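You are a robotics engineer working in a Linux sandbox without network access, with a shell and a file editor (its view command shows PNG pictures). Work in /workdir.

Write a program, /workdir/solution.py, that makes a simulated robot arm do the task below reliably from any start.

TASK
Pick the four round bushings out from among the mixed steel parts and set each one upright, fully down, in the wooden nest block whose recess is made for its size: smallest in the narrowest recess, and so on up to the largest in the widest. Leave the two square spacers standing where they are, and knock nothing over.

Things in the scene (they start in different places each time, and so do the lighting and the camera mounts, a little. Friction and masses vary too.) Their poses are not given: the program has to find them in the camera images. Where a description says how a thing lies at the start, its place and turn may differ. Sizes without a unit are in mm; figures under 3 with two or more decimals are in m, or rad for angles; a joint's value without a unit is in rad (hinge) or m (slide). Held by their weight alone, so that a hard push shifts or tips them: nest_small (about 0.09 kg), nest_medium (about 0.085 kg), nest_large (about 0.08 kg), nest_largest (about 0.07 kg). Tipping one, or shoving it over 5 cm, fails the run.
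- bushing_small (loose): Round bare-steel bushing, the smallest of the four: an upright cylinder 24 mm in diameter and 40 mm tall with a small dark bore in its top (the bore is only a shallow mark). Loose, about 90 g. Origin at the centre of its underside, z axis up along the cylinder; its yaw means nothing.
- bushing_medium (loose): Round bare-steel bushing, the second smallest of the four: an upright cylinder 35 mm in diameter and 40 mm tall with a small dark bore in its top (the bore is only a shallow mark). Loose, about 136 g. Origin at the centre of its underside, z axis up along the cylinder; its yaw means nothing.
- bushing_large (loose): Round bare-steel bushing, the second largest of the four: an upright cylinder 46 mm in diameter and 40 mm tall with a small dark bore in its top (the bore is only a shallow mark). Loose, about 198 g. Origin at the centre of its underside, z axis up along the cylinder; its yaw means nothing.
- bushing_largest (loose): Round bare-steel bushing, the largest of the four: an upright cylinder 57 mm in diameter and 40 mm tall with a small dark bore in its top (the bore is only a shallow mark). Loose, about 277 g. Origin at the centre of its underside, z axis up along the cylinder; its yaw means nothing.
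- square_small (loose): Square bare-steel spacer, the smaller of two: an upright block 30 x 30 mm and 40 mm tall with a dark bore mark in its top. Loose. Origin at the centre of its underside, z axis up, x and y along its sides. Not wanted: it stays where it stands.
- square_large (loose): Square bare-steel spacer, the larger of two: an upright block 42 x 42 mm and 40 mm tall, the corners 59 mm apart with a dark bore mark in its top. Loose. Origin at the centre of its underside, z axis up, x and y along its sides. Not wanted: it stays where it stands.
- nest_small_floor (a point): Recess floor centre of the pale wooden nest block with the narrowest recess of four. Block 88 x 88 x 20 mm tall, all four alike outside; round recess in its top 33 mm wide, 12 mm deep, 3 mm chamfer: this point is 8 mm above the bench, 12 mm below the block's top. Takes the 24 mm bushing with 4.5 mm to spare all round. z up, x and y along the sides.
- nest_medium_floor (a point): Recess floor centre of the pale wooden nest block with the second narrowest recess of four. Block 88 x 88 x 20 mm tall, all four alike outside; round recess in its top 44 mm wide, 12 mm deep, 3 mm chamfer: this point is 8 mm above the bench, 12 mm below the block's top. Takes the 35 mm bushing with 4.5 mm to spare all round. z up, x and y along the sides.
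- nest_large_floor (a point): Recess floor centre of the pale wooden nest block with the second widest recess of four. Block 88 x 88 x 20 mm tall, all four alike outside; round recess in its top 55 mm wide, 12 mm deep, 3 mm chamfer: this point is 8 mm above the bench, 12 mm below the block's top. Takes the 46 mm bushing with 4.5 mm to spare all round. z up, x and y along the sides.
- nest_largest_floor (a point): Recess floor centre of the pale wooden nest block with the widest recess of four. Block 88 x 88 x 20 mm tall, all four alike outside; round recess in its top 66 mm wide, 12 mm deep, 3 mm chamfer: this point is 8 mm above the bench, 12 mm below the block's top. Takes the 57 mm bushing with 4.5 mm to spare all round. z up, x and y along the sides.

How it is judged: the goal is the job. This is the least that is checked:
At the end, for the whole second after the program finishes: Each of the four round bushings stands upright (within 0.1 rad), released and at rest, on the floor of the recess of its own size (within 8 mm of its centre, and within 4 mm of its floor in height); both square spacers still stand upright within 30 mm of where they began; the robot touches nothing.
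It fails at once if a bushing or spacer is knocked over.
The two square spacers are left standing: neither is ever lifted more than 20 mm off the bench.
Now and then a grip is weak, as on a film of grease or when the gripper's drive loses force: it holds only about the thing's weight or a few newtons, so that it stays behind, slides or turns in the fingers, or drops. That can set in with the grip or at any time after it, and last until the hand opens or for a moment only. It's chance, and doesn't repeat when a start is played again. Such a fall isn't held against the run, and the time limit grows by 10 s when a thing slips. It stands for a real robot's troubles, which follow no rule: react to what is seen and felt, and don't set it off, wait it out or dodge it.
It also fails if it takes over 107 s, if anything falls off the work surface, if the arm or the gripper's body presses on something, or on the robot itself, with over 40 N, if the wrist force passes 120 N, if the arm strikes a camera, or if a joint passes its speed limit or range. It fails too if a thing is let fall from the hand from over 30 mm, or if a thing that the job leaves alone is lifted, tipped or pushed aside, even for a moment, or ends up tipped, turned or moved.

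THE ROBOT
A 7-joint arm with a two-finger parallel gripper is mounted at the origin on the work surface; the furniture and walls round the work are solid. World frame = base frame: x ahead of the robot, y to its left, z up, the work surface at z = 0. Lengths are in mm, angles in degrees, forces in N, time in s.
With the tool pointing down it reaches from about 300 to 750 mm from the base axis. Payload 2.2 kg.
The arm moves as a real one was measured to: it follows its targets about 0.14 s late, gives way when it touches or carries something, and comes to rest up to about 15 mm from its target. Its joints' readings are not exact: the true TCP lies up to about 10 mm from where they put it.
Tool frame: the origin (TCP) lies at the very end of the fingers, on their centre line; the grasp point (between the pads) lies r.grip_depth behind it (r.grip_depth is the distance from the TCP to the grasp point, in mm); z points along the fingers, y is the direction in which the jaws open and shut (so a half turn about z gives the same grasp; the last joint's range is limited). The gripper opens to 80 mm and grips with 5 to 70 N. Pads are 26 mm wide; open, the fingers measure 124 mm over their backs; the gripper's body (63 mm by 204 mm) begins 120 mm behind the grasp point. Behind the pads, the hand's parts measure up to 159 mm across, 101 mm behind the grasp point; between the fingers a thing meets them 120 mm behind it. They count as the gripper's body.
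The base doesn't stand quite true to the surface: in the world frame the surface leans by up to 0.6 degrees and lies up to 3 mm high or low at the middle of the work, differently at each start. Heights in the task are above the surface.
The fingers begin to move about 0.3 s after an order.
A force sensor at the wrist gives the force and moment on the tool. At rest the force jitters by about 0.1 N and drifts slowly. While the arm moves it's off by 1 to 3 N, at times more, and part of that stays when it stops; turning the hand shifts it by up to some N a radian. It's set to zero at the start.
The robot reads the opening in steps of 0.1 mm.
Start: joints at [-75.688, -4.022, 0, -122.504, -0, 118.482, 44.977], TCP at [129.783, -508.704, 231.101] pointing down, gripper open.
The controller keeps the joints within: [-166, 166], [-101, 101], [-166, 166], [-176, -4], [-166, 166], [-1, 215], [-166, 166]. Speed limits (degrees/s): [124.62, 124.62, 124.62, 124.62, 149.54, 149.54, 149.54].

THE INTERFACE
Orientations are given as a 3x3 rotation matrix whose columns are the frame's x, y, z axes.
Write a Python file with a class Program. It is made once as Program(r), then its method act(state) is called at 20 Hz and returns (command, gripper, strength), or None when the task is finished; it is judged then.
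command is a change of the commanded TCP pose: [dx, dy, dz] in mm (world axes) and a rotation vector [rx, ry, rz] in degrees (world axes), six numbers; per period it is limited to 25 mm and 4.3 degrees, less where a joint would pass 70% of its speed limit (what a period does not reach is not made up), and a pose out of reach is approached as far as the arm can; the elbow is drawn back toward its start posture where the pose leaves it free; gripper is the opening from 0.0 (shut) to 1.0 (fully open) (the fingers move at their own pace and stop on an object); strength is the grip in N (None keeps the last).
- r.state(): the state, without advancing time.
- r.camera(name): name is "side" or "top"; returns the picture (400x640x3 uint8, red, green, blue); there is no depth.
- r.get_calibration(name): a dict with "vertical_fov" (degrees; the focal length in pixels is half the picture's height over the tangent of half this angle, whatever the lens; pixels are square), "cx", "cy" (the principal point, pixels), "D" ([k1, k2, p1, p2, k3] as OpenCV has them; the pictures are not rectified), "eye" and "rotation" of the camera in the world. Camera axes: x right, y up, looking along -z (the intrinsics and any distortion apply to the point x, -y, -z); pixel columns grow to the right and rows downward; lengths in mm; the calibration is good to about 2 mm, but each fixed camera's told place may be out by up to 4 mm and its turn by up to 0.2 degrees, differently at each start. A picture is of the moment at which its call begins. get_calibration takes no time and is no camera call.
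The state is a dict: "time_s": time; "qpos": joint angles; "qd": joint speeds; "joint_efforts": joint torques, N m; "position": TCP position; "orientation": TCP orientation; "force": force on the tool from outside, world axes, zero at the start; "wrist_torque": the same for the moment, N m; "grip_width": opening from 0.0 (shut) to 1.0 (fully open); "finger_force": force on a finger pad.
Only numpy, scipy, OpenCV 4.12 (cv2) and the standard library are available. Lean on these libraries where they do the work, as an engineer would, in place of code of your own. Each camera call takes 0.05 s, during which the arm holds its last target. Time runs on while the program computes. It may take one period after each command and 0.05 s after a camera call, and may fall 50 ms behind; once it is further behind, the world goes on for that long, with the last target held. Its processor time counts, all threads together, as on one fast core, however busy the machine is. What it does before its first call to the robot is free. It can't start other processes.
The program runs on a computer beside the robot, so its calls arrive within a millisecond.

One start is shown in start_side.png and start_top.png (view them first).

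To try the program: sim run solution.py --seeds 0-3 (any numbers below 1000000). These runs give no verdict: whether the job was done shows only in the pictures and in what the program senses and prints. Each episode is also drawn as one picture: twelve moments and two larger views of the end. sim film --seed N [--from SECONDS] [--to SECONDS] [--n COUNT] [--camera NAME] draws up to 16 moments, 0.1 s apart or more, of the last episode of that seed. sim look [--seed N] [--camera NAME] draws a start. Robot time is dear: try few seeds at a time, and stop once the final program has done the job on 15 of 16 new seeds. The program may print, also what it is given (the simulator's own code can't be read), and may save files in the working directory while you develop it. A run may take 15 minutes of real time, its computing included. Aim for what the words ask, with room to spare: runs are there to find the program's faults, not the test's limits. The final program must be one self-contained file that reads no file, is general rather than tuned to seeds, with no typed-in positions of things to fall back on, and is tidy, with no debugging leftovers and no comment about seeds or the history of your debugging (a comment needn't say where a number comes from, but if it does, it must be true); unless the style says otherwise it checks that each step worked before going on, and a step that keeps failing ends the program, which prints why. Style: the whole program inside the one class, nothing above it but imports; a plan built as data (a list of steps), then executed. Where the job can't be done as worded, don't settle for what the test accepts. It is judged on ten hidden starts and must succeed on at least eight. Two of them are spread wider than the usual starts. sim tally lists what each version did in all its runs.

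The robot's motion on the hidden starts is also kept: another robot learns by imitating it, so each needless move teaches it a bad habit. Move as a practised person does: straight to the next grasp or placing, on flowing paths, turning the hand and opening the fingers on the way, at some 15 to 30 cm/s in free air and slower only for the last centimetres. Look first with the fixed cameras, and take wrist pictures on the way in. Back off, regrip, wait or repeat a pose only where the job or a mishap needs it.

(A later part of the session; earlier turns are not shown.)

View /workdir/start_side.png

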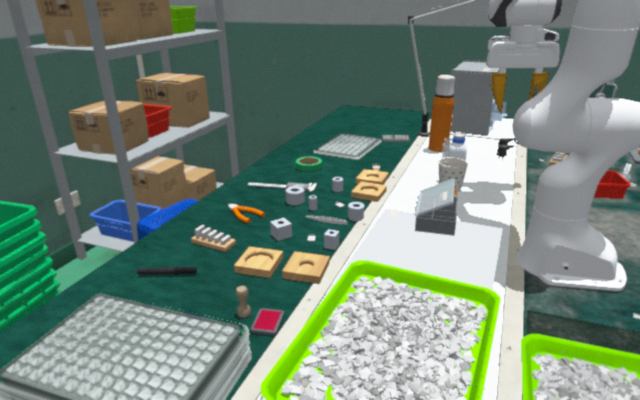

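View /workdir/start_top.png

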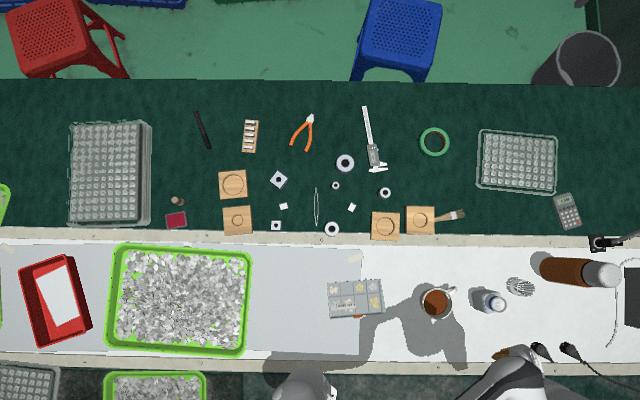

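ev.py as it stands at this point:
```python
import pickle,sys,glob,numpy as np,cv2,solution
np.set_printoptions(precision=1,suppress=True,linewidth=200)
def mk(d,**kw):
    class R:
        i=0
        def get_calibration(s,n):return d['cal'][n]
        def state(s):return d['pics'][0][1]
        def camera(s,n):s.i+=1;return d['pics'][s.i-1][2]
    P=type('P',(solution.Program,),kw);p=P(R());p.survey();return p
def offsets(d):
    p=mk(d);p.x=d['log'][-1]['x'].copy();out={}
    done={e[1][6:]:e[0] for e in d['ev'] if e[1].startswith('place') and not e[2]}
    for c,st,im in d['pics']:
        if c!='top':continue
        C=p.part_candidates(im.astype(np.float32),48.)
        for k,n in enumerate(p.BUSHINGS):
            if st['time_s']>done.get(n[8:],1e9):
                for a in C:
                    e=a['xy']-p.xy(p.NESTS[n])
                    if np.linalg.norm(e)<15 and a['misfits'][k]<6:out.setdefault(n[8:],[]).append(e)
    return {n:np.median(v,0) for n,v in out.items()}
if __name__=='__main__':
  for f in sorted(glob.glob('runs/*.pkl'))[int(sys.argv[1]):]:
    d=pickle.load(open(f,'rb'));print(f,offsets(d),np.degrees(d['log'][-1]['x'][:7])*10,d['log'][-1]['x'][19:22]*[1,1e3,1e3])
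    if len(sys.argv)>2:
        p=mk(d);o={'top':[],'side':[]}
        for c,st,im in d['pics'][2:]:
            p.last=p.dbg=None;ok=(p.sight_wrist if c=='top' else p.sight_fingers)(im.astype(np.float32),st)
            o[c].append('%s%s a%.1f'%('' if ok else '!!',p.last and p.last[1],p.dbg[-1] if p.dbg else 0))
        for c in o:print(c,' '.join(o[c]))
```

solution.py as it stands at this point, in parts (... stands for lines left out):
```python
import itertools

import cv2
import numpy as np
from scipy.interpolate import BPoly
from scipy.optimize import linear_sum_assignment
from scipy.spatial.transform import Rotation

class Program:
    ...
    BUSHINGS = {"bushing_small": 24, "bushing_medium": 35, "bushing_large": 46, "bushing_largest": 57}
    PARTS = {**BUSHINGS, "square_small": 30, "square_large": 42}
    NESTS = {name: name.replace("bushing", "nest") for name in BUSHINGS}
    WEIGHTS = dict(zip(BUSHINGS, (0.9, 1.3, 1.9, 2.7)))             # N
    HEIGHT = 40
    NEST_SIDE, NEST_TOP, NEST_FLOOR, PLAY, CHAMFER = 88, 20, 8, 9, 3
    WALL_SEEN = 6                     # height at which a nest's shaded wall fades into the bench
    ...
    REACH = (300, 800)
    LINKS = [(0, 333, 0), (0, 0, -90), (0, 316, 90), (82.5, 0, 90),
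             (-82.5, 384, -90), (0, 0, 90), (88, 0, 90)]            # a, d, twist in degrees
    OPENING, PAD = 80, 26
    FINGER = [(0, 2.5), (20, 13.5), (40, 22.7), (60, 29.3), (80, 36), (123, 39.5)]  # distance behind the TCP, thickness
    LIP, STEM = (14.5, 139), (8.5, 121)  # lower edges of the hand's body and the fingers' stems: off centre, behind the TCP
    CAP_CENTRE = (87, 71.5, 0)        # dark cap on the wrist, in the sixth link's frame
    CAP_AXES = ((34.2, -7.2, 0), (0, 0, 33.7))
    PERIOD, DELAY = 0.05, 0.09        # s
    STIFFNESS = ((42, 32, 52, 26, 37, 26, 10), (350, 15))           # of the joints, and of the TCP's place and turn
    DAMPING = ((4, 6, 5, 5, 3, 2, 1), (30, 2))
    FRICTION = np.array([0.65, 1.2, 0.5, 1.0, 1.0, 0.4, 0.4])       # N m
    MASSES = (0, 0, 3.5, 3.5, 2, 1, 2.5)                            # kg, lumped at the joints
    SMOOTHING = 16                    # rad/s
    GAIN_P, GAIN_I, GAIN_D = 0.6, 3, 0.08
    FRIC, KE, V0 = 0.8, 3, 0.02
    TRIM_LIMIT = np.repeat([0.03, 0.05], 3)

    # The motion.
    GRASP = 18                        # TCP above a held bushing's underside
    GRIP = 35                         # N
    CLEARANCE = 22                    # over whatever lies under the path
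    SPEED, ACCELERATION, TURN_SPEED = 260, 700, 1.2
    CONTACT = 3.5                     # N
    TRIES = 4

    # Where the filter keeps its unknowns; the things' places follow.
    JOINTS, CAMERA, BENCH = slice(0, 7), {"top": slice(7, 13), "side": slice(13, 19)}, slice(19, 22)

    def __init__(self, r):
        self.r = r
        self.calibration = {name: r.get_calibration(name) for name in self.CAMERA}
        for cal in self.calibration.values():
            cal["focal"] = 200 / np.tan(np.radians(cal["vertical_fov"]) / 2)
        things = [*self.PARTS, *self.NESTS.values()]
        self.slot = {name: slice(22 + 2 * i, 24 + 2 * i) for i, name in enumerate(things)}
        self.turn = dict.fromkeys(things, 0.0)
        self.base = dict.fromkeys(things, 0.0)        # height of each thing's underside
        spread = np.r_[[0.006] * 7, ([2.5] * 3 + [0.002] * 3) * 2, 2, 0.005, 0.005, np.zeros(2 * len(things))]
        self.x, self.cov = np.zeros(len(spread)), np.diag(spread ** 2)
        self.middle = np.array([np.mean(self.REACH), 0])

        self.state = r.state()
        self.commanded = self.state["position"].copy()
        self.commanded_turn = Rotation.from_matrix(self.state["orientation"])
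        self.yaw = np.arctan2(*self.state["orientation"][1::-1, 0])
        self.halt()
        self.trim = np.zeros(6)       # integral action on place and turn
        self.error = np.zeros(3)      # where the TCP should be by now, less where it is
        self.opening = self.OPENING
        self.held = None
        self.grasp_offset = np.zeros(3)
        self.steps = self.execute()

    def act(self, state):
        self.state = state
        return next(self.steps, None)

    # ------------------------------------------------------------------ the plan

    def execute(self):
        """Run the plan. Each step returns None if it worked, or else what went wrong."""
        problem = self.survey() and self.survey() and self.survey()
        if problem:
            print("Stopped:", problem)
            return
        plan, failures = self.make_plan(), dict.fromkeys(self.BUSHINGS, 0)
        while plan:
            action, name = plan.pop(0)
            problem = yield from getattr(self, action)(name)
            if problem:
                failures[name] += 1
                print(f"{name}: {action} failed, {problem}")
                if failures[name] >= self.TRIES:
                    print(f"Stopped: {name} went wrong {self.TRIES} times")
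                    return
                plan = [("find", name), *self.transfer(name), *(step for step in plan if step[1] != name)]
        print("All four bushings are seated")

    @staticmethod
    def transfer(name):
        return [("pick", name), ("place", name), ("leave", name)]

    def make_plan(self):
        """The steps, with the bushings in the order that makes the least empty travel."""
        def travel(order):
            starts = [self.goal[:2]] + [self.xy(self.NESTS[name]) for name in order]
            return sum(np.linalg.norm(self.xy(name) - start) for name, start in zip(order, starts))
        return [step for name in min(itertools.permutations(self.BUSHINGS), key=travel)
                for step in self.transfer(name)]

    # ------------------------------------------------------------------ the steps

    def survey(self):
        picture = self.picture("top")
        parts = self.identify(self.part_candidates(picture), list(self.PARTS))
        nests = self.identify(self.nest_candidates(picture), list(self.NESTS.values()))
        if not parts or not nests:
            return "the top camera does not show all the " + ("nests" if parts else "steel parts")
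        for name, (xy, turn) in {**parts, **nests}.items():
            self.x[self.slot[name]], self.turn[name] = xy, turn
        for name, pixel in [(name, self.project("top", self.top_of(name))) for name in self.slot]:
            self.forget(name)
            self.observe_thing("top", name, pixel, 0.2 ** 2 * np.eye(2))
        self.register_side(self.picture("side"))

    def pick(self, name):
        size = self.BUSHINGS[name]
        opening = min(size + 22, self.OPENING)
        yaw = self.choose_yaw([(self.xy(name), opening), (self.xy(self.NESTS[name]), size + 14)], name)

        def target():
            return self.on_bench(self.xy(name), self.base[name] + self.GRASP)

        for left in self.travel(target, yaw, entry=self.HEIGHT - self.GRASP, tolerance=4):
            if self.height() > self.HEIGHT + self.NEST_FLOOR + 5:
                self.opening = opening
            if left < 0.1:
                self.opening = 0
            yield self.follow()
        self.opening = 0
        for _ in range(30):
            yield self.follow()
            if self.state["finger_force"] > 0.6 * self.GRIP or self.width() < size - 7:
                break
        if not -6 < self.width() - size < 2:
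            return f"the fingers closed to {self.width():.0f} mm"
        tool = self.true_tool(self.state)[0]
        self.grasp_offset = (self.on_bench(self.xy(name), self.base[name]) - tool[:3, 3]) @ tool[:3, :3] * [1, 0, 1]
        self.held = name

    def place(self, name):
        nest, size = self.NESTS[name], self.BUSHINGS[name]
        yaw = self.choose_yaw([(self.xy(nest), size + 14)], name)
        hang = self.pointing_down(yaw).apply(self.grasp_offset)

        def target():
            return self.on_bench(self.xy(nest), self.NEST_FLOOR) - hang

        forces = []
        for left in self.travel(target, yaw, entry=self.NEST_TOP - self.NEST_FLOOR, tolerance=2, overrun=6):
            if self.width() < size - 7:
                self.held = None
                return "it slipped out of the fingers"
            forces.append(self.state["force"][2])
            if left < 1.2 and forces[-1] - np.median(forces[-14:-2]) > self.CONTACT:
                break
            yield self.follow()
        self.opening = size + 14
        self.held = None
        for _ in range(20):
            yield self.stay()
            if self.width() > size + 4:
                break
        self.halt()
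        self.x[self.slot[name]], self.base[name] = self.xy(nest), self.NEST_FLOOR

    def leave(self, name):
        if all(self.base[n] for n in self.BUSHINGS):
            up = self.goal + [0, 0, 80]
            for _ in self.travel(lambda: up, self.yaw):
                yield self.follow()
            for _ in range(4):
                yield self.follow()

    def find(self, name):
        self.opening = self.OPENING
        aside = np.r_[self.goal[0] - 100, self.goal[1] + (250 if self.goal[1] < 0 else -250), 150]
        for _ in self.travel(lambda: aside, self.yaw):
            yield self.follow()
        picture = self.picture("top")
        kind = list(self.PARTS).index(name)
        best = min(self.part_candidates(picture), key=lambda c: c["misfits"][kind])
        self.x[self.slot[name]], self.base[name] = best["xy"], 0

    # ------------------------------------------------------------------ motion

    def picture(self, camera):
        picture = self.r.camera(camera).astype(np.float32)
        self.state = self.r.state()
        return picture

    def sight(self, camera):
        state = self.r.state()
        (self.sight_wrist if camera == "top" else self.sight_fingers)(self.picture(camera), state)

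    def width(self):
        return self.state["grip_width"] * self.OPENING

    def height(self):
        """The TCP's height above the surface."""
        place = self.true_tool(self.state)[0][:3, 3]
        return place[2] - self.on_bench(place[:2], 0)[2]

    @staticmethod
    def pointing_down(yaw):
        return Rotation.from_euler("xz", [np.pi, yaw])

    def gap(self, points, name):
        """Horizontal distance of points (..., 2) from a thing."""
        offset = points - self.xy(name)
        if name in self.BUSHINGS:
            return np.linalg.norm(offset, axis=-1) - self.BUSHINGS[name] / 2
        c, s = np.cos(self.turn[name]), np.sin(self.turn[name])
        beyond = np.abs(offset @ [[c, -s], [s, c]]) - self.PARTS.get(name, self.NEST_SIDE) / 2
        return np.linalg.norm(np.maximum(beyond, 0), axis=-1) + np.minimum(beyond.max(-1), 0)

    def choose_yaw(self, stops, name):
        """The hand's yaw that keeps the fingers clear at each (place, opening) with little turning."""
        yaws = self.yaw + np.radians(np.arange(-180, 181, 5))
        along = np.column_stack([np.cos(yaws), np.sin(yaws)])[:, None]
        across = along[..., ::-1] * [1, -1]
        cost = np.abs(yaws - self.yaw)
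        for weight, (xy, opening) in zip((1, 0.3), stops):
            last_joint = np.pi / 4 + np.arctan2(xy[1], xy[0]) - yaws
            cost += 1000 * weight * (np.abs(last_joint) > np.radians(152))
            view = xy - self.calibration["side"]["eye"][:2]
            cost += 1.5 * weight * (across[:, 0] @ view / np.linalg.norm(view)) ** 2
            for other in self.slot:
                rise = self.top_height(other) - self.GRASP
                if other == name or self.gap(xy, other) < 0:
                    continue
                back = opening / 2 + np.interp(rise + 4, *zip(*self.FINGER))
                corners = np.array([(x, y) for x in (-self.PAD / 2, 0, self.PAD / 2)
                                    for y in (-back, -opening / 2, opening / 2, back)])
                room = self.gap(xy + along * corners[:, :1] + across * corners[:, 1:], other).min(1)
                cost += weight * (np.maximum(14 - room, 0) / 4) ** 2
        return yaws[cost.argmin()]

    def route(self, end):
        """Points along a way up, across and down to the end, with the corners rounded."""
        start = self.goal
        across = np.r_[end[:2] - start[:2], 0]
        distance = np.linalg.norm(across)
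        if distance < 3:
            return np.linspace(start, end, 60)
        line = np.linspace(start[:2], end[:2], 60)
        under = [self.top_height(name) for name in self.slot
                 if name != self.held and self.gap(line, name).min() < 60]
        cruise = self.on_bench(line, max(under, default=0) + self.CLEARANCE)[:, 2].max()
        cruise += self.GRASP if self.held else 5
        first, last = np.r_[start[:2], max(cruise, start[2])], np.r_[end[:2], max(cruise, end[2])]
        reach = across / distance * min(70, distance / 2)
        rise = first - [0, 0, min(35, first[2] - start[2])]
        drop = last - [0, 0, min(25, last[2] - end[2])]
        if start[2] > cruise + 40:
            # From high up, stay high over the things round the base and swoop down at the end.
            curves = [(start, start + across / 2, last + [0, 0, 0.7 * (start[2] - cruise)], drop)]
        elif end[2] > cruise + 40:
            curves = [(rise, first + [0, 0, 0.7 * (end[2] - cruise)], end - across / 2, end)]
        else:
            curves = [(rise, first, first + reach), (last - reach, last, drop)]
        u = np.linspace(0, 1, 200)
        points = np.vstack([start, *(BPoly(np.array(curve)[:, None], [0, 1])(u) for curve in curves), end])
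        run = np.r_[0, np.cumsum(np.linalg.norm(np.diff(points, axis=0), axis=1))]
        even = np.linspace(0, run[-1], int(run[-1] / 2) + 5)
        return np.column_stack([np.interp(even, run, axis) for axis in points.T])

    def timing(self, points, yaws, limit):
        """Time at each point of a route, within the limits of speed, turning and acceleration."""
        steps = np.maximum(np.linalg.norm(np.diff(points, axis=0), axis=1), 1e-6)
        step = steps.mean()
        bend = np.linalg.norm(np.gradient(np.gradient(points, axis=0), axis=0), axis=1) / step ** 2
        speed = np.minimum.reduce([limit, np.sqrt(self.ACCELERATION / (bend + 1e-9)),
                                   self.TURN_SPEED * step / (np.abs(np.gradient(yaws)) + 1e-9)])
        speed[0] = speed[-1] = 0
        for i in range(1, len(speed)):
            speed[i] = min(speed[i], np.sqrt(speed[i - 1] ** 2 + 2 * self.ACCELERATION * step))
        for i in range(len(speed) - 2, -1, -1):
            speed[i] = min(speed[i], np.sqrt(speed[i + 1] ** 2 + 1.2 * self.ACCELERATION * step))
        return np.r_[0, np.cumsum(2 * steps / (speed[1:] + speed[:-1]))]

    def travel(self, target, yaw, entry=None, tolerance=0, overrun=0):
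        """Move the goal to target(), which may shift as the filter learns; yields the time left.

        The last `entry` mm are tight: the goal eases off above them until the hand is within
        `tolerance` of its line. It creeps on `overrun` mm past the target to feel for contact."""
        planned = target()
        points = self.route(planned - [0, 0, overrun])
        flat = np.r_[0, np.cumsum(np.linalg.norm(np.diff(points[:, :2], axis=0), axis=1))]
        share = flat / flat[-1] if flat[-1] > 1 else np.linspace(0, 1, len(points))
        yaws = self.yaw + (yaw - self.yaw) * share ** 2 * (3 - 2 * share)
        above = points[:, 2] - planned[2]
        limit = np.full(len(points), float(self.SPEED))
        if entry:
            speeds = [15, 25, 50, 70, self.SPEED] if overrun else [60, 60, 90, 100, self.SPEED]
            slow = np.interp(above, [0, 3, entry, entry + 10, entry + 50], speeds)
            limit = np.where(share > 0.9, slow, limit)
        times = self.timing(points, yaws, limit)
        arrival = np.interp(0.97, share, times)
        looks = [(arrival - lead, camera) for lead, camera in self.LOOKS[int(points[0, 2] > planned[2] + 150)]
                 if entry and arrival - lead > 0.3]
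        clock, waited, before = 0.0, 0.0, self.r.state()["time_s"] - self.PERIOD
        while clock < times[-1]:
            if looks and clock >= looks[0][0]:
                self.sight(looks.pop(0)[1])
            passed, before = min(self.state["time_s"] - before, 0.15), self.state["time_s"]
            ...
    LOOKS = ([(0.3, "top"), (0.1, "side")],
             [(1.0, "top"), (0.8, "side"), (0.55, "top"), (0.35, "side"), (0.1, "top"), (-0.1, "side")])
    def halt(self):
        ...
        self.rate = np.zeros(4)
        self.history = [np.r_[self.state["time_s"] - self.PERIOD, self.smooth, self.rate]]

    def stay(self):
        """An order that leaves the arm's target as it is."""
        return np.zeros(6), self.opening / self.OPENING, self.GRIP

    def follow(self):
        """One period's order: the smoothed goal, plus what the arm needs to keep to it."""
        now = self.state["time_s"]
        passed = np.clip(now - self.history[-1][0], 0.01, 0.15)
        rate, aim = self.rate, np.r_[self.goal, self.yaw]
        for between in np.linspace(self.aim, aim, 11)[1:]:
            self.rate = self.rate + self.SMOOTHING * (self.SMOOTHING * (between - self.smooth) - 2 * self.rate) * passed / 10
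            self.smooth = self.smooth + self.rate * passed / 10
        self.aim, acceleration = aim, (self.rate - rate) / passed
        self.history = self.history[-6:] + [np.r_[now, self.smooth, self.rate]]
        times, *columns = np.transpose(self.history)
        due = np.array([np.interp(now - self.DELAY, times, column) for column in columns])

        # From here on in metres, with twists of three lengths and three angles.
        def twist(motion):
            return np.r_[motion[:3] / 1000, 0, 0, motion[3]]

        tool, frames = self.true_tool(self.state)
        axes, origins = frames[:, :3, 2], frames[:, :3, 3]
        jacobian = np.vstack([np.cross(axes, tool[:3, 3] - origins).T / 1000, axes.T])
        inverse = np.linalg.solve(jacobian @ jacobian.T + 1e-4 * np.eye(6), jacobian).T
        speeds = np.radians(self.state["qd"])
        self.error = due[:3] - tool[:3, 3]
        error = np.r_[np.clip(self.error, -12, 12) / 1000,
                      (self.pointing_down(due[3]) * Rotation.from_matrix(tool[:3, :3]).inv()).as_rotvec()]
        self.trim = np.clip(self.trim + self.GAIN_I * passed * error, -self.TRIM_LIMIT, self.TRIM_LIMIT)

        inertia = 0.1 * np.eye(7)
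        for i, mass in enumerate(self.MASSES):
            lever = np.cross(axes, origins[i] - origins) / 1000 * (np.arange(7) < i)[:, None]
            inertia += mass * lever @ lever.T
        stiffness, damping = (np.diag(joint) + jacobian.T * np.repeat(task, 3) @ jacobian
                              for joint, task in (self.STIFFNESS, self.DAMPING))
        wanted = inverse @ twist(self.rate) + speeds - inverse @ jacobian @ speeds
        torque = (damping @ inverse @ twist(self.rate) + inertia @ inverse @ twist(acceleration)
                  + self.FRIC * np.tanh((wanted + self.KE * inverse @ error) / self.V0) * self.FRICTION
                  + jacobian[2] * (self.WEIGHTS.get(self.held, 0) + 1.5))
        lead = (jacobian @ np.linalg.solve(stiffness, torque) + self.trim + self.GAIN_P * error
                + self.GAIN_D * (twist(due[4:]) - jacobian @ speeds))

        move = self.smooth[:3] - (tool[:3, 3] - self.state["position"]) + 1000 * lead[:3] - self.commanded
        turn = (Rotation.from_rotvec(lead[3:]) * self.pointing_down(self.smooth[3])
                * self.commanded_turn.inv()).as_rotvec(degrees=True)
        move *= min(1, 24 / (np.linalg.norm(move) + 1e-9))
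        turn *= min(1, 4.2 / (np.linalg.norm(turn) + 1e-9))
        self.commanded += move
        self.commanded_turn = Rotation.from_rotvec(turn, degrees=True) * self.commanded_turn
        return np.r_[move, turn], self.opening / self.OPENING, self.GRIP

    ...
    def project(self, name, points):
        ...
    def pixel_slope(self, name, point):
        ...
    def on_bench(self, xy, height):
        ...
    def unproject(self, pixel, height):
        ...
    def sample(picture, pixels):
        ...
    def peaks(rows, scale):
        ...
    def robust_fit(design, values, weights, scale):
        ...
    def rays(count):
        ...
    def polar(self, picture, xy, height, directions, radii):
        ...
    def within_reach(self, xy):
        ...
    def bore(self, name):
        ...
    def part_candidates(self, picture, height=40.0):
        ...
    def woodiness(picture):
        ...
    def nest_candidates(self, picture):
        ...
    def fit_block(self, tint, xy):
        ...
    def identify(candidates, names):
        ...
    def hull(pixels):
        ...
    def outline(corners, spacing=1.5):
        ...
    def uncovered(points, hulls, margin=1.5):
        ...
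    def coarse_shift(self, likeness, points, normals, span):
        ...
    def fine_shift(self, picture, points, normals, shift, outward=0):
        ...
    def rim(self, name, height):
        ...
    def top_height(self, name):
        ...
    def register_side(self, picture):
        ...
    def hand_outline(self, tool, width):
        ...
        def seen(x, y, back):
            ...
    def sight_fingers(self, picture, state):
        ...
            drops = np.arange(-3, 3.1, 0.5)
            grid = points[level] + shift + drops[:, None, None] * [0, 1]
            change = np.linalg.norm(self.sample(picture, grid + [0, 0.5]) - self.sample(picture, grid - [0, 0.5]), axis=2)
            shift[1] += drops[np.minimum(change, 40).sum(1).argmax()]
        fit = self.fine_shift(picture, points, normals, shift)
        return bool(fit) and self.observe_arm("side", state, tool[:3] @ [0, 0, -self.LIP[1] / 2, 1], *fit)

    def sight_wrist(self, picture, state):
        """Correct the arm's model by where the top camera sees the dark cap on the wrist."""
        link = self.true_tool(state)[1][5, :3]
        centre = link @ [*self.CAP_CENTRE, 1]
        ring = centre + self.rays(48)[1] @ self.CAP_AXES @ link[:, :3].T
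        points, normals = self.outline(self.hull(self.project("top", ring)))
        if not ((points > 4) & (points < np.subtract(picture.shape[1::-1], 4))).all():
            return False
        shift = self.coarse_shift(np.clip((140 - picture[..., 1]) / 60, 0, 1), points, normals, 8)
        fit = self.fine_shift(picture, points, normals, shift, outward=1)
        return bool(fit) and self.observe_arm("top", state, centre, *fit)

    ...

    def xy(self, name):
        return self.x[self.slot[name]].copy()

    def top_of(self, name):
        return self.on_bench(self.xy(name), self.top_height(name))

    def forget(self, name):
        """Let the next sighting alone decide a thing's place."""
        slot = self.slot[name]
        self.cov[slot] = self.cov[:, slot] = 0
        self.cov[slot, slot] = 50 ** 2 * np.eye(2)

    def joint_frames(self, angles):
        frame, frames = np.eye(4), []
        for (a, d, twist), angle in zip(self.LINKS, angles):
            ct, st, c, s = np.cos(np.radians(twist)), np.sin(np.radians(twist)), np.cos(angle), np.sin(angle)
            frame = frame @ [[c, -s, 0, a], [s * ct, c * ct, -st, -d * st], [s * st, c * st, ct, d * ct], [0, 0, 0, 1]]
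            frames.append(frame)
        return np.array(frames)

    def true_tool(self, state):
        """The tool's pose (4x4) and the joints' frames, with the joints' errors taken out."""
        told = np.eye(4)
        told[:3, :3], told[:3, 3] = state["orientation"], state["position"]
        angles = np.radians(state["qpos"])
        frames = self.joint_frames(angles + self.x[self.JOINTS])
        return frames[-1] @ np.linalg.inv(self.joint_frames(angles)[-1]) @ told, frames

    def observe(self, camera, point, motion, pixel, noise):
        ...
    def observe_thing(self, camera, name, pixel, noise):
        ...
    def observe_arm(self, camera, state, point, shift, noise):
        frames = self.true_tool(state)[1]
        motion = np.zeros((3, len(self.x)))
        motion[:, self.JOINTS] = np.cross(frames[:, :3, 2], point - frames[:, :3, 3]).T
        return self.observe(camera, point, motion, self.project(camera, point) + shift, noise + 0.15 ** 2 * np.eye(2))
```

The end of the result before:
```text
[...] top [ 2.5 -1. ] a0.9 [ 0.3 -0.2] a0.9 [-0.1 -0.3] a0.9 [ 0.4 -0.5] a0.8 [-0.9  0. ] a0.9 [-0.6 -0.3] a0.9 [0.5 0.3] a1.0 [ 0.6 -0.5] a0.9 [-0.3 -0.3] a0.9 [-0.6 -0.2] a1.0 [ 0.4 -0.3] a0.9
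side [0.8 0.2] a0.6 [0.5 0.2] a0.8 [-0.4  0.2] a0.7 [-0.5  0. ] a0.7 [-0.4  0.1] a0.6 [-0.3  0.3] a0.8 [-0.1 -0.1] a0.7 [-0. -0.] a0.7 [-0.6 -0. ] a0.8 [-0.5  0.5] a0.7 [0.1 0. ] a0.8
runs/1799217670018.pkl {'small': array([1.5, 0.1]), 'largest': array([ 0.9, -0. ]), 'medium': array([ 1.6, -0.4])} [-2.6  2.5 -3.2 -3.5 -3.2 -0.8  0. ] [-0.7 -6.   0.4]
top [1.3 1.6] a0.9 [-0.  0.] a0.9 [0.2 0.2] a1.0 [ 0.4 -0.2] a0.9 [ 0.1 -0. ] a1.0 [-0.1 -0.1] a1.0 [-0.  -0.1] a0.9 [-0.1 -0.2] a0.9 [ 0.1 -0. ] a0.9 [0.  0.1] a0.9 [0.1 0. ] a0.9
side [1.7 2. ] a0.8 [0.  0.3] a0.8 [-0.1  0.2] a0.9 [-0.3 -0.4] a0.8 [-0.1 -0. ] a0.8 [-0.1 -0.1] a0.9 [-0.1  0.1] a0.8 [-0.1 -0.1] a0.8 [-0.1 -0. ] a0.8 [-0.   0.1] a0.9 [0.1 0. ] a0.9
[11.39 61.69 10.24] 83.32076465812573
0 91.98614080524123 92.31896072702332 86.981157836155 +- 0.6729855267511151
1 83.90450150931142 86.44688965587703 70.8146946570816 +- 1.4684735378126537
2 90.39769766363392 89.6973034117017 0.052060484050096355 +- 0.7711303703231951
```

```bash
cd /workdir; python3 - <<'E'
s=open('solution.py').read()
# backlash states
s=s.replace('''    JOINTS, CAMERA, BENCH = slice(0, 7), {"top": slice(7, 13), "side": slice(13, 19)}, slice(19, 22)
''','''    JOINTS, CAMERA = slice(0, 7), {"top": slice(7, 13), "side": slice(13, 19)}
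    BENCH, BACKLASH = slice(19, 22), slice(22, 29)
''').replace("slice(22 + 2 * i, 24 + 2 * i)","slice(29 + 2 * i, 31 + 2 * i)").replace("2, 0.005, 0.005, np.zeros(2 * len(things))]","2, 0.005, 0.005, [self.SB] * 7,\n                       np.zeros(2 * len(things))]")
s=s.replace("    TRIES = 4\n","    TRIES = 4\n    SB, WB = 0.001, 0.1\n")
s=s.replace("self.joint_frames(angles + self.x[self.JOINTS])","self.joint_frames(angles + self.x[self.JOINTS] - self.x[self.BACKLASH] * self.flank)")
s=s.replace('''point - frames[:, :3, 3]).T
''','''point - frames[:, :3, 3]).T
        motion[:, self.BACKLASH] = -motion[:, self.JOINTS] * self.flank
''')
s=s.replace('''        self.state = r.state()
        self.commanded =''','''        self.state = r.state()
        self.flank = np.zeros(7)      # the way each joint last turned, from -1 to 1
        self.commanded =''')
s=s.replace('''        self.state = state
        return next(self.steps, None)
''','''        self.sense(state)
        return next(self.steps, None)

    def sense(self, state):
        self.flank = np.clip(self.flank + (state["qpos"] - self.state["qpos"]) / self.WB, -1, 1)
        self.state = state
''')
s=s.replace('''        picture = self.r.camera(camera).astype(np.float32)
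        self.state = self.r.state()
''','''        picture = self.r.camera(camera).astype(np.float32)
        self.sense(self.r.state())
''')
s=s.replace('''    def sight_wrist''','''    def sight_bushing(self, picture, name, foot, hidden=0, span=7):
        """How many pixels from an expected foot the side camera sees a bushing; None if it does not.

        The lowest `hidden` mm of it are inside a recess."""
        def ring(radius, height):
            return self.project("side", foot + np.column_stack([self.rays(24)[1] * radius, np.full(24, height)]))

        radius = self.BUSHINGS[name] / 2
        points, normals = self.outline(self.hull(np.vstack([ring(radius, hidden), ring(radius, self.HEIGHT)])), 1.0)
        bore, outward = self.outline(self.hull(ring(self.bore(name), self.HEIGHT)), 0.4)
        red, _, blue = cv2.split(picture)
        steel = np.clip((blue - 2 * np.abs(red - blue) - 30) / 40, 0, 1)
        shift = self.coarse_shift(steel, np.vstack([points, bore]), np.vstack([normals, -outward]), span)
        if self.sample(steel, (points + shift - 1.5 * normals)[None]).mean() < 0.5:
            return None
        fit = self.fine_shift(picture, points, normals, shift)
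        return fit and fit[0]

    def sight_wrist''')
open('solution.py','w').write(s)
E
cat > ev.py <<'E'
import pickle,sys,glob,numpy as np,cv2,solution
np.set_printoptions(precision=1,suppress=True,linewidth=220)
def files(a): return sorted(glob.glob('runs/*.pkl'))[int(a):]
def mk(d,**kw):
    class R:
        i=0
        def get_calibration(s,n):return d['cal'][n]
        def state(s):return d['pics'][0][1]
        def camera(s,n):s.i+=1;return d['pics'][s.i-1][2]
    P=type('P',(solution.Program,),kw);p=P(R());p.survey();return p
def replay(d,p):
    L=[l['st'] for l in d['log']];i=0
    for c,st,im in d['pics'][2:]:
        while i<len(L) and L[i]['time_s']<st['time_s']:p.sense(L[i]);i+=1
        p.sense(st);p.last=p.dbg=None;im=im.astype(np.float32)
        ok=(p.sight_wrist if c=='top' else p.sight_fingers)(im,st)
        yield c,st,im,ok,d['log'][min(i,len(L)-1)]
def offsets(d):
    p=mk(d);list(replay(d,p));out={}
    done={e[1][6:]:e[0] for e in d['ev'] if e[1].startswith('place') and not e[2]}
    for c,st,im in d['pics']:
        if c!='top':continue
        C=p.part_candidates(im.astype(np.float32),48.)
        for k,n in enumerate(p.BUSHINGS):
            if st['time_s']>done.get(n[8:],1e9):
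                for a in C:
                    e=a['xy']-p.xy(p.NESTS[n])
                    if np.linalg.norm(e)<15 and a['misfits'][k]<6:out.setdefault(n[8:],[]).append(e)
    return {n:np.median(v,0) for n,v in out.items()},p
if __name__=='__main__':
  for f in files(sys.argv[1]):
    d=pickle.load(open(f,'rb'));o,p=offsets(d);print(f,*[f'{k}{v}' for k,v in o.items()],'| dq',np.degrees(p.x[:7])*10,'bl',p.x[22:29]*1e3)
    if len(sys.argv)>2:
        p=mk(d);o={'top':[],'side':[]}
        for c,st,im,ok,l in replay(d,p):o[c].append('%s%s a%.1f'%('' if ok else '!!',p.last and p.last[1],p.dbg[-1] if p.dbg else 0))
        for c in o:print(c,' '.join(o[c]))
E
cat > evb.py <<'E'
from ev import *
for f in files(sys.argv[1]):
    d=pickle.load(open(f,'rb'));p=mk(d);H=[];S=[]
    for c,st,im,ok,l in replay(d,p):
        if c=='side' and l['ph'].startswith('place'):
            n='bushing_'+l['ph'][6:];H.append((n[8:],p.sight_bushing(im,n,p.true_tool(st)[0][:3]@[0,0,19,1])))
    for n in p.BUSHINGS:S.append(p.sight_bushing(im,n,p.on_bench(p.xy(p.NESTS[n]),8),12))
    im=d['pics'][1][2].astype(np.float32)
    print('hand',*[f'{a}{b}' for a,b in H],'seat',*S,'start',*[p.sight_bushing(im,n,p.on_bench(p.xy(n),0)) for n in p.BUSHINGS],'empty',*[p.sight_bushing(im,n,p.on_bench(p.xy(p.NESTS[n]),8),12) for n in p.BUSHINGS])
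E
python3 ev.py 0 v; python3 evb.py 0
```

```text
runs/1799217270397.pkl large[-2.  0.] | dq [-0.9  1.9 -3.6 -2.3 -1.7 -2.6  0. ] bl [-0.  -0.1 -0.   0.   0.3  0.4  0. ]
top [-0.   1.6] a0.9 [ 0.2 -0.2] a0.8 [ 0.  -0.1] a0.9 [-0.  -0.1] a1.0 [-0.   0.1] a0.9 [ 0.1 -0.3] a1.0 [-0.1 -0.1] a1.0 [-0. -0.] a0.9 [-0.  -0.1] a0.9 [-0.1 -0. ] a1.0 [-0.  -0.1] a0.9 [-0.   0.1] a1.0
side [1.2 1.2] a0.7 [ 0.3 -0. ] a0.8 [0.1 0.5] a0.8 [ 0.2 -0.2] a0.7 [0.1 0.3] a0.8 [-0.1 -0.2] a0.9 [-0.  -0.2] a0.9 [-0.  -0.2] a0.8 [0.1 0.2] a0.9
runs/1799217670017.pkl medium[ 2.6 -2.1] largest[1.5 2.1] large[ 2.2 -1.7] | dq [-2.4  2.  -2.3 -2.2 -3.  -0.4 -0. ] bl [ 0.7  0.1  0.9  0.8 -0.4  0.4  0. ]
top [ 2.5 -1. ] a0.9 [ 0.3 -0.2] a0.9 [-0.2 -0.3] a0.9 [ 0.4 -0.4] a0.8 [-0.8 -0. ] a0.9 [-0.1 -0.1] a0.9 [-0.2  0.1] a1.0 [ 0.2 -0.3] a0.9 [ 0.2 -0.4] a0.9 [-0.1 -0.1] a1.0 [ 0.2 -0.5] a0.9
side [0.8 0.2] a0.7 [0.5 0.2] a0.8 [-0.4  0.1] a0.7 [-0.4  0.1] a0.7 [-0.2  0. ] a0.6 [0.2 0.4] a0.8 [-0.3 -0. ] a0.7 [-0.   0.1] a0.7 [-0.6 -0.5] a0.8 [-0.3  0.4] a0.7 [-0.1 -0. ] a0.8
runs/1799217670018.pkl small[1.5 0.1] largest[ 0.9 -0. ] medium[ 1.6 -0.4] | dq [-2.8  3.1 -2.9 -3.  -2.9 -1.   0. ] bl [-0.1  0.1  0.1  0.2 -0.2  0.1 -0. ]
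top [1.3 1.6] a0.9 [-0.  0.] a0.9 [0.3 0.2] a1.0 [ 0.4 -0.2] a0.9 [ 0.2 -0. ] a1.0 [-0.2 -0. ] a1.0 [-0.1 -0.1] a0.9 [-0.  -0.3] a0.9 [ 0. -0.] a0.9 [0. 0.] a0.9 [ 0.1 -0. ] a0.9
side [1.7 2. ] a0.8 [0.  0.3] a0.8 [-0.1  0.2] a0.9 [-0.2 -0.4] a0.8 [-0.1  0.1] a0.8 [-0.1 -0. ] a0.9 [-0.   0.2] a0.8 [-0.1 -0.1] a0.8 [-0.1 -0. ] a0.9 [-0.   0.1] a0.9 [0. 0.] a0.9
hand large[ 0.4 -2.4] seat None None [0.6 0.6] None start [-0.1 -0.1] [ 0.2 -0.3] [ 0.1 -0.3] [-0.  -0.1] empty None None None None
hand medium[-0.1  0.6] largest[-0.3  1.7] large[0.2 2.1] small[-0.   1.6] seat [-1.1  0.1] [-0.9 -0.4] [-0.5 -0.6] [-0.7  0.6] start [-0.2 -0.4] [-0.4 -0.4] [-0.4 -4.1] [-0.1 -0.3] empty None None None None
hand small[ 0.1 -0.8] largest[ 0.1 -0.3] medium[-0.1 -0.8] large[ 0.  -0.3] seat [-0.4 -0.4] [-0.2 -0.2] [-0.7  0.1] [-0.4  0.5] start [-0.  -0.5] [ 0.2 -0.3] [ 0.3 -0.3] [ 0.2 -0.3] empty None None None None
```

```bash
cd /workdir; python3 - <<'E'
s=open('solution.py').read()
a=s.index('    # ------------------------------------------------------------------ the plan');b=s.index('    def width(self)')
s=s[:a]+'''    # ------------------------------------------------------------------ the plan

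    def execute(self):
        """Run the plan. Each step returns None if it worked, or else what went wrong."""
        for _ in range(self.TRIES):
            problem = self.survey()
            if not problem:
                break
        else:
            print("Stopped:", problem)
            return
        plan, failures = self.make_plan(), collections.Counter()
        while plan:
            action, name = plan.pop(0)
            if name in self.seated:
                continue
            problem = yield from getattr(self, action)(name)
            if problem:
                failures[name] += 1
                print(f"{action} {name}: {problem}")
                if name not in self.BUSHINGS or failures[name] >= self.TRIES:
                    print(f"Stopped: cannot {action} {name}")
                    return
                plan = [("find", name), *self.transfer(name), *(step for step in plan if step[1] != name)]
        print("All four bushings are seated")

    @staticmethod
    def transfer(name):
        return [("pick", name), ("place", name)]

    def make_plan(self):
        """The steps, with the bushings in the order that makes the least empty travel."""
        def empty_travel(order):
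            starts = [self.goal[:2]] + [self.xy(self.NESTS[name]) for name in order]
            return sum(np.linalg.norm(self.xy(name) - start) for name, start in zip(order, starts))

        order = min(itertools.permutations(self.BUSHINGS), key=empty_travel)
        return [step for name in order for step in self.transfer(name)] + [("withdraw", "the hand")]

    # ------------------------------------------------------------------ the steps

    def survey(self):
        """Find all the things from above, and tie the side camera to them."""
        picture = self.picture("top")
        parts = self.identify(self.part_candidates(picture), list(self.PARTS))
        nests = self.identify(self.nest_candidates(picture), list(self.NESTS.values()))
        if not parts or not nests:
            return "the top camera does not show all the " + ("nests" if parts else "steel parts")
        for name, (xy, turn) in {**parts, **nests}.items():
            self.x[self.slot[name]], self.turn[name] = xy, turn
            self.relocate(name, self.project("top", self.top_of(name)))
        self.register_side(self.picture("side"))

    def pick(self, name):
        size = self.BUSHINGS[name]
        opening = min(size + self.PICK_GAP, self.OPENING)
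        yaw = self.choose_yaw([(self.xy(name), opening), (self.xy(self.NESTS[name]), size + self.RELEASE_GAP)], name)

        def target():
            return self.on_bench(self.xy(name), self.base[name] + self.GRASP)

        for left in self.travel(target, yaw, entry=self.HEIGHT - self.GRASP):
            if self.height() > self.NEST_FLOOR + self.HEIGHT + 5:
                self.opening = opening
            if left < 0.6 and self.pushed_up() > 2 * self.CONTACT:
                self.halt()
                return "the fingers came down on something"
            if left < 0.1:
                self.opening = 0
            yield self.follow()
        self.opening = 0
        for _ in range(30):
            before = self.width()
            yield self.follow()
            if self.state["finger_force"] > self.GRIP / 2 or before - 0.3 < self.width() < opening - 5:
                break
        if not size - self.SQUEEZE < self.width() < size + 2:
            return f"the fingers closed to {self.width():.0f} mm"
        self.held = name
        self.note_grasp(self.on_bench(self.xy(name), self.base[name]))

    def place(self, name):
        nest, size = self.NESTS[name], self.BUSHINGS[name]
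        for _ in range(self.TRIES):
            yield from self.lower(name)
            if self.width() < size - self.SQUEEZE:
                self.held = None
                return "it slipped out of the fingers"
            floor = self.on_bench(self.xy(nest), self.NEST_FLOOR)
            seated = abs(self.held_foot()[2] - floor[2]) < 5
            self.halt(level_only=True)
            if seated:
                break
            # It stopped at the wrong height: it has slid in the fingers, or it stands on the rim.
            shift = self.sight_bushing(self.picture("side"), name, floor, self.NEST_TOP - self.NEST_FLOOR)
            if shift is None:
                break
            rise = np.linalg.lstsq(self.pixel_slope("side", floor)[:, 2:], shift, rcond=None)[0][0]
            seated = rise < 5
            if seated:
                break
            self.note_grasp(self.foot_seen(floor, shift, self.NEST_TOP))
        self.held, self.opening = None, size + self.RELEASE_GAP
        for _ in range(20):
            yield self.follow()
            if self.width() > size + 3:
                break
        else:
            return "the fingers do not open"
        self.x[self.slot[name]], self.base[name] = self.xy(nest), self.NEST_FLOOR
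        if not seated:
            return "it did not go down into the recess"
        self.seated.add(name)

    def lower(self, name):
        """Carry the held bushing to its nest and down until it touches, unless it is lost first."""
        nest, size = self.NESTS[name], self.BUSHINGS[name]
        yaw = self.choose_yaw([(self.xy(nest), size + self.RELEASE_GAP)], name)
        hang = self.pointing_down(yaw).apply(self.grasp)
        self.sag = 0.0

        def target():
            return self.on_bench(self.xy(nest), self.NEST_FLOOR + self.sag) - hang

        def creep():
            while self.goal[2] > target()[2] - self.sag - 7:
                self.goal = self.goal - [0, 0, self.CREEP * self.PERIOD]
                yield 0

        for left in itertools.chain(self.travel(target, yaw, entry=self.NEST_TOP - self.NEST_FLOOR), creep()):
            if self.width() < size - self.SQUEEZE or left < 0.7 and self.pushed_up() > self.CONTACT:
                return
            yield self.follow()

    def find(self, name):
        """Find a bushing again after a mishap."""
        self.opening = min(self.BUSHINGS[name] + self.PICK_GAP, self.OPENING)
        for _ in range(20):
            yield self.follow()
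            if self.width() > self.opening - 4:
                break
        if self.base[name] == 0 and name not in self.sought:
            # Most often it has stayed behind, and the side camera shows that without a move.
            self.sought.add(name)
            foot = self.on_bench(self.xy(name), 0)
            shift = self.sight_bushing(self.picture("side"), name, foot)
            if shift is not None and np.linalg.norm(shift) < 1.5:
                self.x[self.slot[name]] = self.foot_seen(foot, shift, 0)[:2]
                return None
        aside = np.r_[self.goal[:2] / np.linalg.norm(self.goal[:2]) * (self.REACH[0] + 20), self.start_height]
        for _ in self.travel(lambda: aside, self.yaw):
            yield self.follow()
        return self.review(name)

    def review(self, lost):
        """Look for a lost bushing from above, and take in whatever its fall has moved."""
        picture = self.picture("top")
        for name, (xy, turn) in (self.identify(self.nest_candidates(picture), list(self.NESTS.values())) or {}).items():
            nearest = min(self.NESTS.values(), key=lambda nest: np.linalg.norm(self.xy(nest) - xy))
            if 2 < np.linalg.norm(self.xy(nearest) - xy) < self.NEST_SIDE / 2:
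                self.turn[nearest] = turn
                self.relocate(nearest, self.project("top", self.on_bench(xy, self.NEST_TOP)))
        candidates = self.part_candidates(picture)
        parts = {name: min(candidates, key=lambda c: c["misfits"][kind], default=None)
                 for kind, name in enumerate(self.PARTS)}
        parts = {name: part for kind, (name, part) in enumerate(parts.items())
                 if part and part["misfits"][kind] < self.POOR_FIT and np.argmin(part["misfits"]) == kind}
        if lost not in parts:
            return "it is not to be seen standing upright"
        for name, part in parts.items():
            if name in self.seated:
                continue
            pixel = self.project("top", self.on_bench(part["xy"], self.HEIGHT))
            xy = self.unproject(pixel, self.NEST_FLOOR + self.HEIGHT)
            self.base[name] = 0
            for bushing, nest in self.NESTS.items():
                play = (self.BUSHINGS[bushing] + self.PLAY - self.PARTS[name]) / 2
                if np.linalg.norm(xy - self.xy(nest)) < play + 1:
                    self.base[name] = self.NEST_FLOOR
                    if bushing == name:
                        self.seated.add(name)
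                elif self.gap(xy, nest) < 0:
                    self.base[name] = self.NEST_TOP
            self.relocate(name, pixel)

    def withdraw(self, _):
        """Lift the hand clear of everything."""
        up = self.goal + [0, 0, 80 if self.height() < 100 else 0]
        for _ in itertools.chain(self.travel(lambda: up, self.yaw), range(4)):
            yield self.follow()
        if self.height() < self.NEST_FLOOR + self.HEIGHT + 10:
            return "it has not come clear"

    # ------------------------------------------------------------------ sensing

    def picture(self, camera):
        picture = self.r.camera(camera).astype(np.float32)
        self.sense(self.r.state())
        return picture

    def sight(self, camera):
        """Take a picture of the moving hand and learn from it."""
        state = self.r.state()
        picture = self.picture(camera)
        if camera == "top":
            self.sight_wrist(picture, state)
            return
        self.sight_fingers(picture, state)
        if self.held:
            foot = self.true_tool(state)[0][:3] @ [*self.grasp, 1]
            shift = self.sight_bushing(picture, self.held, foot)
            if shift is not None and shift[1] > 1.5:
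                self.sag = min(-shift[1] / self.pixel_slope("side", foot)[1, 2], self.HEIGHT - self.GRASP)

    def note_grasp(self, foot):
        """Record where the held bushing's foot lies in the tool frame; the jaws centre it along y."""
        tool = self.true_tool(self.state)[0]
        self.grasp = (foot - tool[:3, 3]) @ tool[:3, :3] * [1, 0, 1]

    def held_foot(self):
        return self.true_tool(self.state)[0][:3] @ [*self.grasp, 1]

    def foot_seen(self, expected, shift, height):
        """The foot, at a known height, of a bushing that the side camera sees shifted from an expected one."""
        slope = self.pixel_slope("side", expected)
        lift = self.on_bench(expected[:2], height)[2] - expected[2]
        return self.on_bench(expected[:2] + np.linalg.solve(slope[:, :2], shift - slope[:, 2] * lift), height)

    def pushed_up(self):
        """The upward force on the hand, over what it lately was."""
        return self.forces[-1] - np.median(self.forces)

'''+s[b:]
s=s.replace("import itertools\n","import collections\nimport itertools\n")
s=s.replace('''        self.grasp_offset = np.zeros(3)
''','''        self.grasp = np.zeros(3)      # the held bushing's foot in the tool frame
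        self.sag = 0.0                # how far it is seen to have slid down since
        self.forces = collections.deque([0.0], maxlen=18)
        self.seated, self.sought = set(), set()
        self.start_height = self.commanded[2]
''')
s=s.replace('''        self.sense(state)
        return next''','''        self.sense(state)
        self.forces.append(state["force"][2])
        return next''')
s=s.replace('''    CONTACT = 3.5                     # N
''','''    CREEP = 16                        # mm/s, feeling for the recess's floor
    CONTACT = 3.5                     # N
    PICK_GAP, RELEASE_GAP = 22, 16    # opening beyond a bushing's diameter
    SQUEEZE = 7                       # the most by which the soft pads give on a bushing
    POOR_FIT = 8
    LOOKS = [(0.35, "side"), (0.1, "top")]                          # s before arriving, camera
    FIRST_LOOKS = [(1.2, "top"), (1.0, "side"), (0.75, "top"), (0.55, "side"), (0.3, "top"), (0.1, "side")]
''')
a=s.index('    def timing');b=s.index('    def follow')
s=s[:a]+'''    def timing(self, points, yaws, limit, end_speed):
        """Time at each point of a route, within the limits of speed, turning and acceleration."""
        step = max(np.linalg.norm(np.diff(points, axis=0), axis=1).mean(), 1e-3)
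        bend = np.linalg.norm(np.gradient(np.gradient(points, axis=0), axis=0), axis=1) / step ** 2
        speed = np.minimum.reduce([limit, np.sqrt(self.ACCELERATION / (bend + 1e-9)),
                                   self.TURN_SPEED * step / (np.abs(np.gradient(yaws)) + 1e-9)])
        speed[0], speed[-1] = 0, end_speed
        for i in range(1, len(speed)):
            speed[i] = min(speed[i], np.sqrt(speed[i - 1] ** 2 + 2 * self.ACCELERATION * step))
        for i in range(len(speed) - 2, -1, -1):
            speed[i] = min(speed[i], np.sqrt(speed[i + 1] ** 2 + 1.2 * self.ACCELERATION * step))
        return np.r_[0, np.cumsum(2 * step / (speed[1:] + speed[:-1]))]

    def travel(self, target, yaw, entry=None):
        """Move the goal to target(), which may shift as the filter learns; yields the time left.

        The last `entry` mm down are tight, so the goal eases off above them should the hand be
        off its line or the fingers not yet open."""
        planned = target()
        points = self.route(planned)
        flat = np.r_[0, np.cumsum(np.linalg.norm(np.diff(points[:, :2], axis=0), axis=1))]
        share = np.minimum(flat / flat[-1], 1) if flat[-1] > 0.01 else np.linspace(0, 1, len(points))
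        yaws = self.yaw + (yaw - self.yaw) * share ** 2 * (3 - 2 * share)
        limit = np.full(len(points), float(self.SPEED))
        if entry:
            speeds = [self.CREEP, 25, 50, 75, self.SPEED] if self.held else [60, 60, 90, 100, self.SPEED]
            slow = np.interp(points[:, 2] - planned[2], [0, 3, entry, entry + 10, entry + 50], speeds)
            limit = np.where(share > 0.9, slow, limit)
        times = self.timing(points, yaws, limit, self.CREEP if self.held else 0)
        arrival = times[np.searchsorted(share, 0.97)]
        looks = self.FIRST_LOOKS if points[0, 2] > planned[2] + 150 else self.LOOKS
        looks = [(max(arrival - lead, 0.3), camera) for lead, camera in looks if entry]
        tolerance = 3 if self.held else 4
        clock, waited, before = 0.0, 0.0, self.r.state()["time_s"] - self.PERIOD
        while clock < times[-1]:
            if looks and clock >= looks[0][0]:
                self.sight(looks.pop(0)[1])
            passed, before = min(self.state["time_s"] - before, 0.15), self.state["time_s"]
            pace = 1.0
            if entry and clock > arrival and entry < self.goal[2] - target()[2] < entry + 14 and waited < 1.5:
                pace = np.clip(2 - 1.2 * np.linalg.norm(self.error[:2]) / tolerance, 0, 1)
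                pace *= self.width() > self.opening - 12
                waited += passed * (1 - pace)
            clock += passed * pace
            *place, self.yaw, done = (np.interp(clock, times, column) for column in (*points.T, yaws, share))
            self.goal = place + (target() - planned) * done
            yield times[-1] - clock

    def halt(self, level_only=False):
        """Make the place where the hand is now, or only its height, the goal."""
        place = self.true_tool(self.state)[0][:3, 3]
        self.goal = np.r_[self.goal[:2], place[2]] if level_only else place
        self.aim = self.smooth = np.r_[self.goal, self.yaw]
        self.rate = np.zeros(4)
        self.history = [np.r_[self.state["time_s"] - self.PERIOD, self.smooth, self.rate]]

'''+s[b:]
s=s.replace('''        if distance < 3:
            return np.linspace(start, end, 60)''','''        if distance < 2:
            return np.linspace(start, end, 60)''')
s=s.replace("last - [0, 0, min(25, last[2] - end[2])]","last - [0, 0, min(18 if self.held else 25, last[2] - end[2])]")
a=s.index('    def forget');b=s.index('    def joint_frames')
s=s[:a]+'''    def relocate(self, name, pixel):
        """Let its pixel in the top picture alone decide a thing's place."""
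        slot = self.slot[name]
        self.x[slot] = self.unproject(pixel, self.top_height(name))
        self.cov[slot] = self.cov[:, slot] = 0
        self.cov[slot, slot] = 50 ** 2 * np.eye(2)
        self.observe_thing("top", name, pixel, 0.2 ** 2 * np.eye(2))

'''+s[b:]
open('solution.py','w').write(s)
s=open('devtail.py').read()
a=s.index("    def halt");b=s.index("    def act")
s=s[:a]+'''    def halt(s, level_only=False):
        if level_only:
            n = 'nest_' + s.phase[6:]
            print('%.1f' % s.state['time_s'], s.phase, 'bottom-floor', (s.held_foot() - s.on_bench(s.xy(n), 8)).round(1), 'grasp', s.grasp.round(1), 'yaw %.0f sag %.0f' % (np.degrees(s.yaw), s.sag))
        super().halt(level_only)
'''+s[b:]
s=s.replace("'leave'","'withdraw'")
open('devtail.py','w').write(s)
E
cat solution.py devtail.py > dev.py; sim run dev.py --seeds 5-10
```

```text
seed 5: ran (27.23 s, 0.18 s of it while the program computed)
  peaks (forces smoothed over 0.04 s; joint_speed as a share of its limit): {'wrist_N': 4.78, 'joint_speed': 0.47}
  printed:
    7.2 place largest bottom-floor [ 0.1 -1.  -0.6] grasp [-1.2 -0.  18.8] yaw -76 sag 0
    12.7 place small bottom-floor [ 0.5 -0.2 -0.1] grasp [-0.  -0.  19.2] yaw -76 sag 12
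    19.0 place medium bottom-floor [1.3 0.9 0.1] grasp [ 0.6  0.  19.4] yaw -76 sag 0
    24.3 place large bottom-floor [-0.4  0.1  0.1] grasp [ 0.5 -0.  19.3] yaw -76 sag 0
    All four bushings are seated
    runs/r03_412142.pkl
seed 6: ran (25.41 s, 0.11 s of it while the program computed)
  peaks (forces smoothed over 0.04 s; joint_speed as a share of its limit): {'wrist_N': 5.02, 'joint_speed': 0.46}
  printed:
    5.7 place largest bottom-floor [-0.8 -0.4 -0.1] grasp [-1.  -0.  18.5] yaw -76 sag 0
    11.1 place large bottom-floor [-0.3  0.4  0.3] grasp [-1.1 -0.  19.2] yaw -76 sag 0
    17.0 place small bottom-floor [ 0.1 -1.3 -1.7] grasp [-0.4 -0.  19.3] yaw -76 sag 0
    22.6 place medium bottom-floor [-0.4 -0.8 -0.5] grasp [-0.4 -0.  19.3] yaw -76 sag 0
    All four bushings are seated
    runs/r03_430308.pkl
seed 7: ran (25.89 s, 0.14 s of it while the program computed)
  peaks (forces smoothed over 0.04 s; joint_speed as a share of its limit): {'wrist_N': 4.55, 'joint_speed': 0.38}
  printed:
    7.4 place medium bottom-floor [-0.3  0.1  0.2] grasp [-0.5  0.  18.1] yaw -76 sag 0
    13.5 place large bottom-floor [ 0.7 -0.3 -0.6] grasp [-0.8 -0.  19.3] yaw -76 sag 0
    18.8 place largest bottom-floor [ 0.2 -0.8 -0.7] grasp [ 0.4 -0.  19.2] yaw -76 sag 0
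    23.0 place small bottom-floor [-0.9 -0.1 -0.1] grasp [-0.7 -0.  19.2] yaw -76 sag 0
    All four bushings are seated
    runs/r03_431873.pkl
seed 8: ran (25.98 s, 0.13 s of it while the program computed)
  peaks (forces smoothed over 0.04 s; joint_speed as a share of its limit): {'wrist_N': 5.01, 'joint_speed': 0.39}
  printed:
    6.8 place small bottom-floor [ 0.1 -0.8 -0.6] grasp [-1.   0.  18.3] yaw -76 sag 0
    11.1 place large bottom-floor [-0.9 -0.5 -0.2] grasp [-0.3 -0.  19.4] yaw -61 sag 0
    16.8 place medium bottom-floor [0.5 0.8 0.7] grasp [-0.3 -0.  19.4] yaw -61 sag 0
    23.1 place largest bottom-floor [0.3 1.7 0.5] grasp [-0.1  0.  19.5] yaw -61 sag 0
    All four bushings are seated
    runs/r03_415527.pkl
seed 9: ran (25.6 s, 0.1 s of it while the program computed)
  peaks (forces smoothed over 0.04 s; joint_speed as a share of its limit): {'wrist_N': 5.09, 'joint_speed': 0.41}
  printed:
    5.9 place large bottom-floor [-1.  -0.2  3.4] grasp [-1.  -0.  18.5] yaw -76 sag 0
    11.4 place medium bottom-floor [-0.2 -1.1 -0.6] grasp [-0.4 -0.  19.2] yaw -76 sag 0
    16.8 place small bottom-floor [-0.  -0.7 -0.7] grasp [ 0.2 -0.  19.4] yaw -76 sag 0
    22.8 place largest bottom-floor [0.8 1.3 0.6] grasp [ 0.1 -0.  19.3] yaw -76 sag 0
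    All four bushings are seated
    runs/r05_417389.pkl
seed 10: ran (26.63 s, 0.08 s of it while the program computed)
  peaks (forces smoothed over 0.04 s; joint_speed as a share of its limit): {'wrist_N': 4.97, 'joint_speed': 0.41}
  printed:
    6.6 place largest bottom-floor [ 0.8 -1.2 -0.6] grasp [-1.  -0.  18.7] yaw -76 sag 0
    11.8 place small bottom-floor [ 0.4 -0.3 -0.4] grasp [-1.  -0.  19.4] yaw -71 sag 0
    17.6 place medium bottom-floor [-0.2  1.3  0.4] grasp [ 0.5  0.  19.4] yaw -71 sag 0
    23.8 place large bottom-floor [1.5 0.2 0.3] grasp [-0.  -0.  19.3] yaw -71 sag 0
    All four bushings are seated
    runs/r06_433673.pkl
seed 5 drawn, picture: /workdir/pics/film_12_5.png
seed 6 drawn, picture: /workdir/pics/film_12_6.png
seed 7 drawn, picture: /workdir/pics/film_12_7.png
seed 8 drawn, picture: /workdir/pics/film_12_8.png
seed 9 drawn, picture: /workdir/pics/film_12_9.png
seed 10 drawn, picture: /workdir/pics/film_12_10.png
6 run
```

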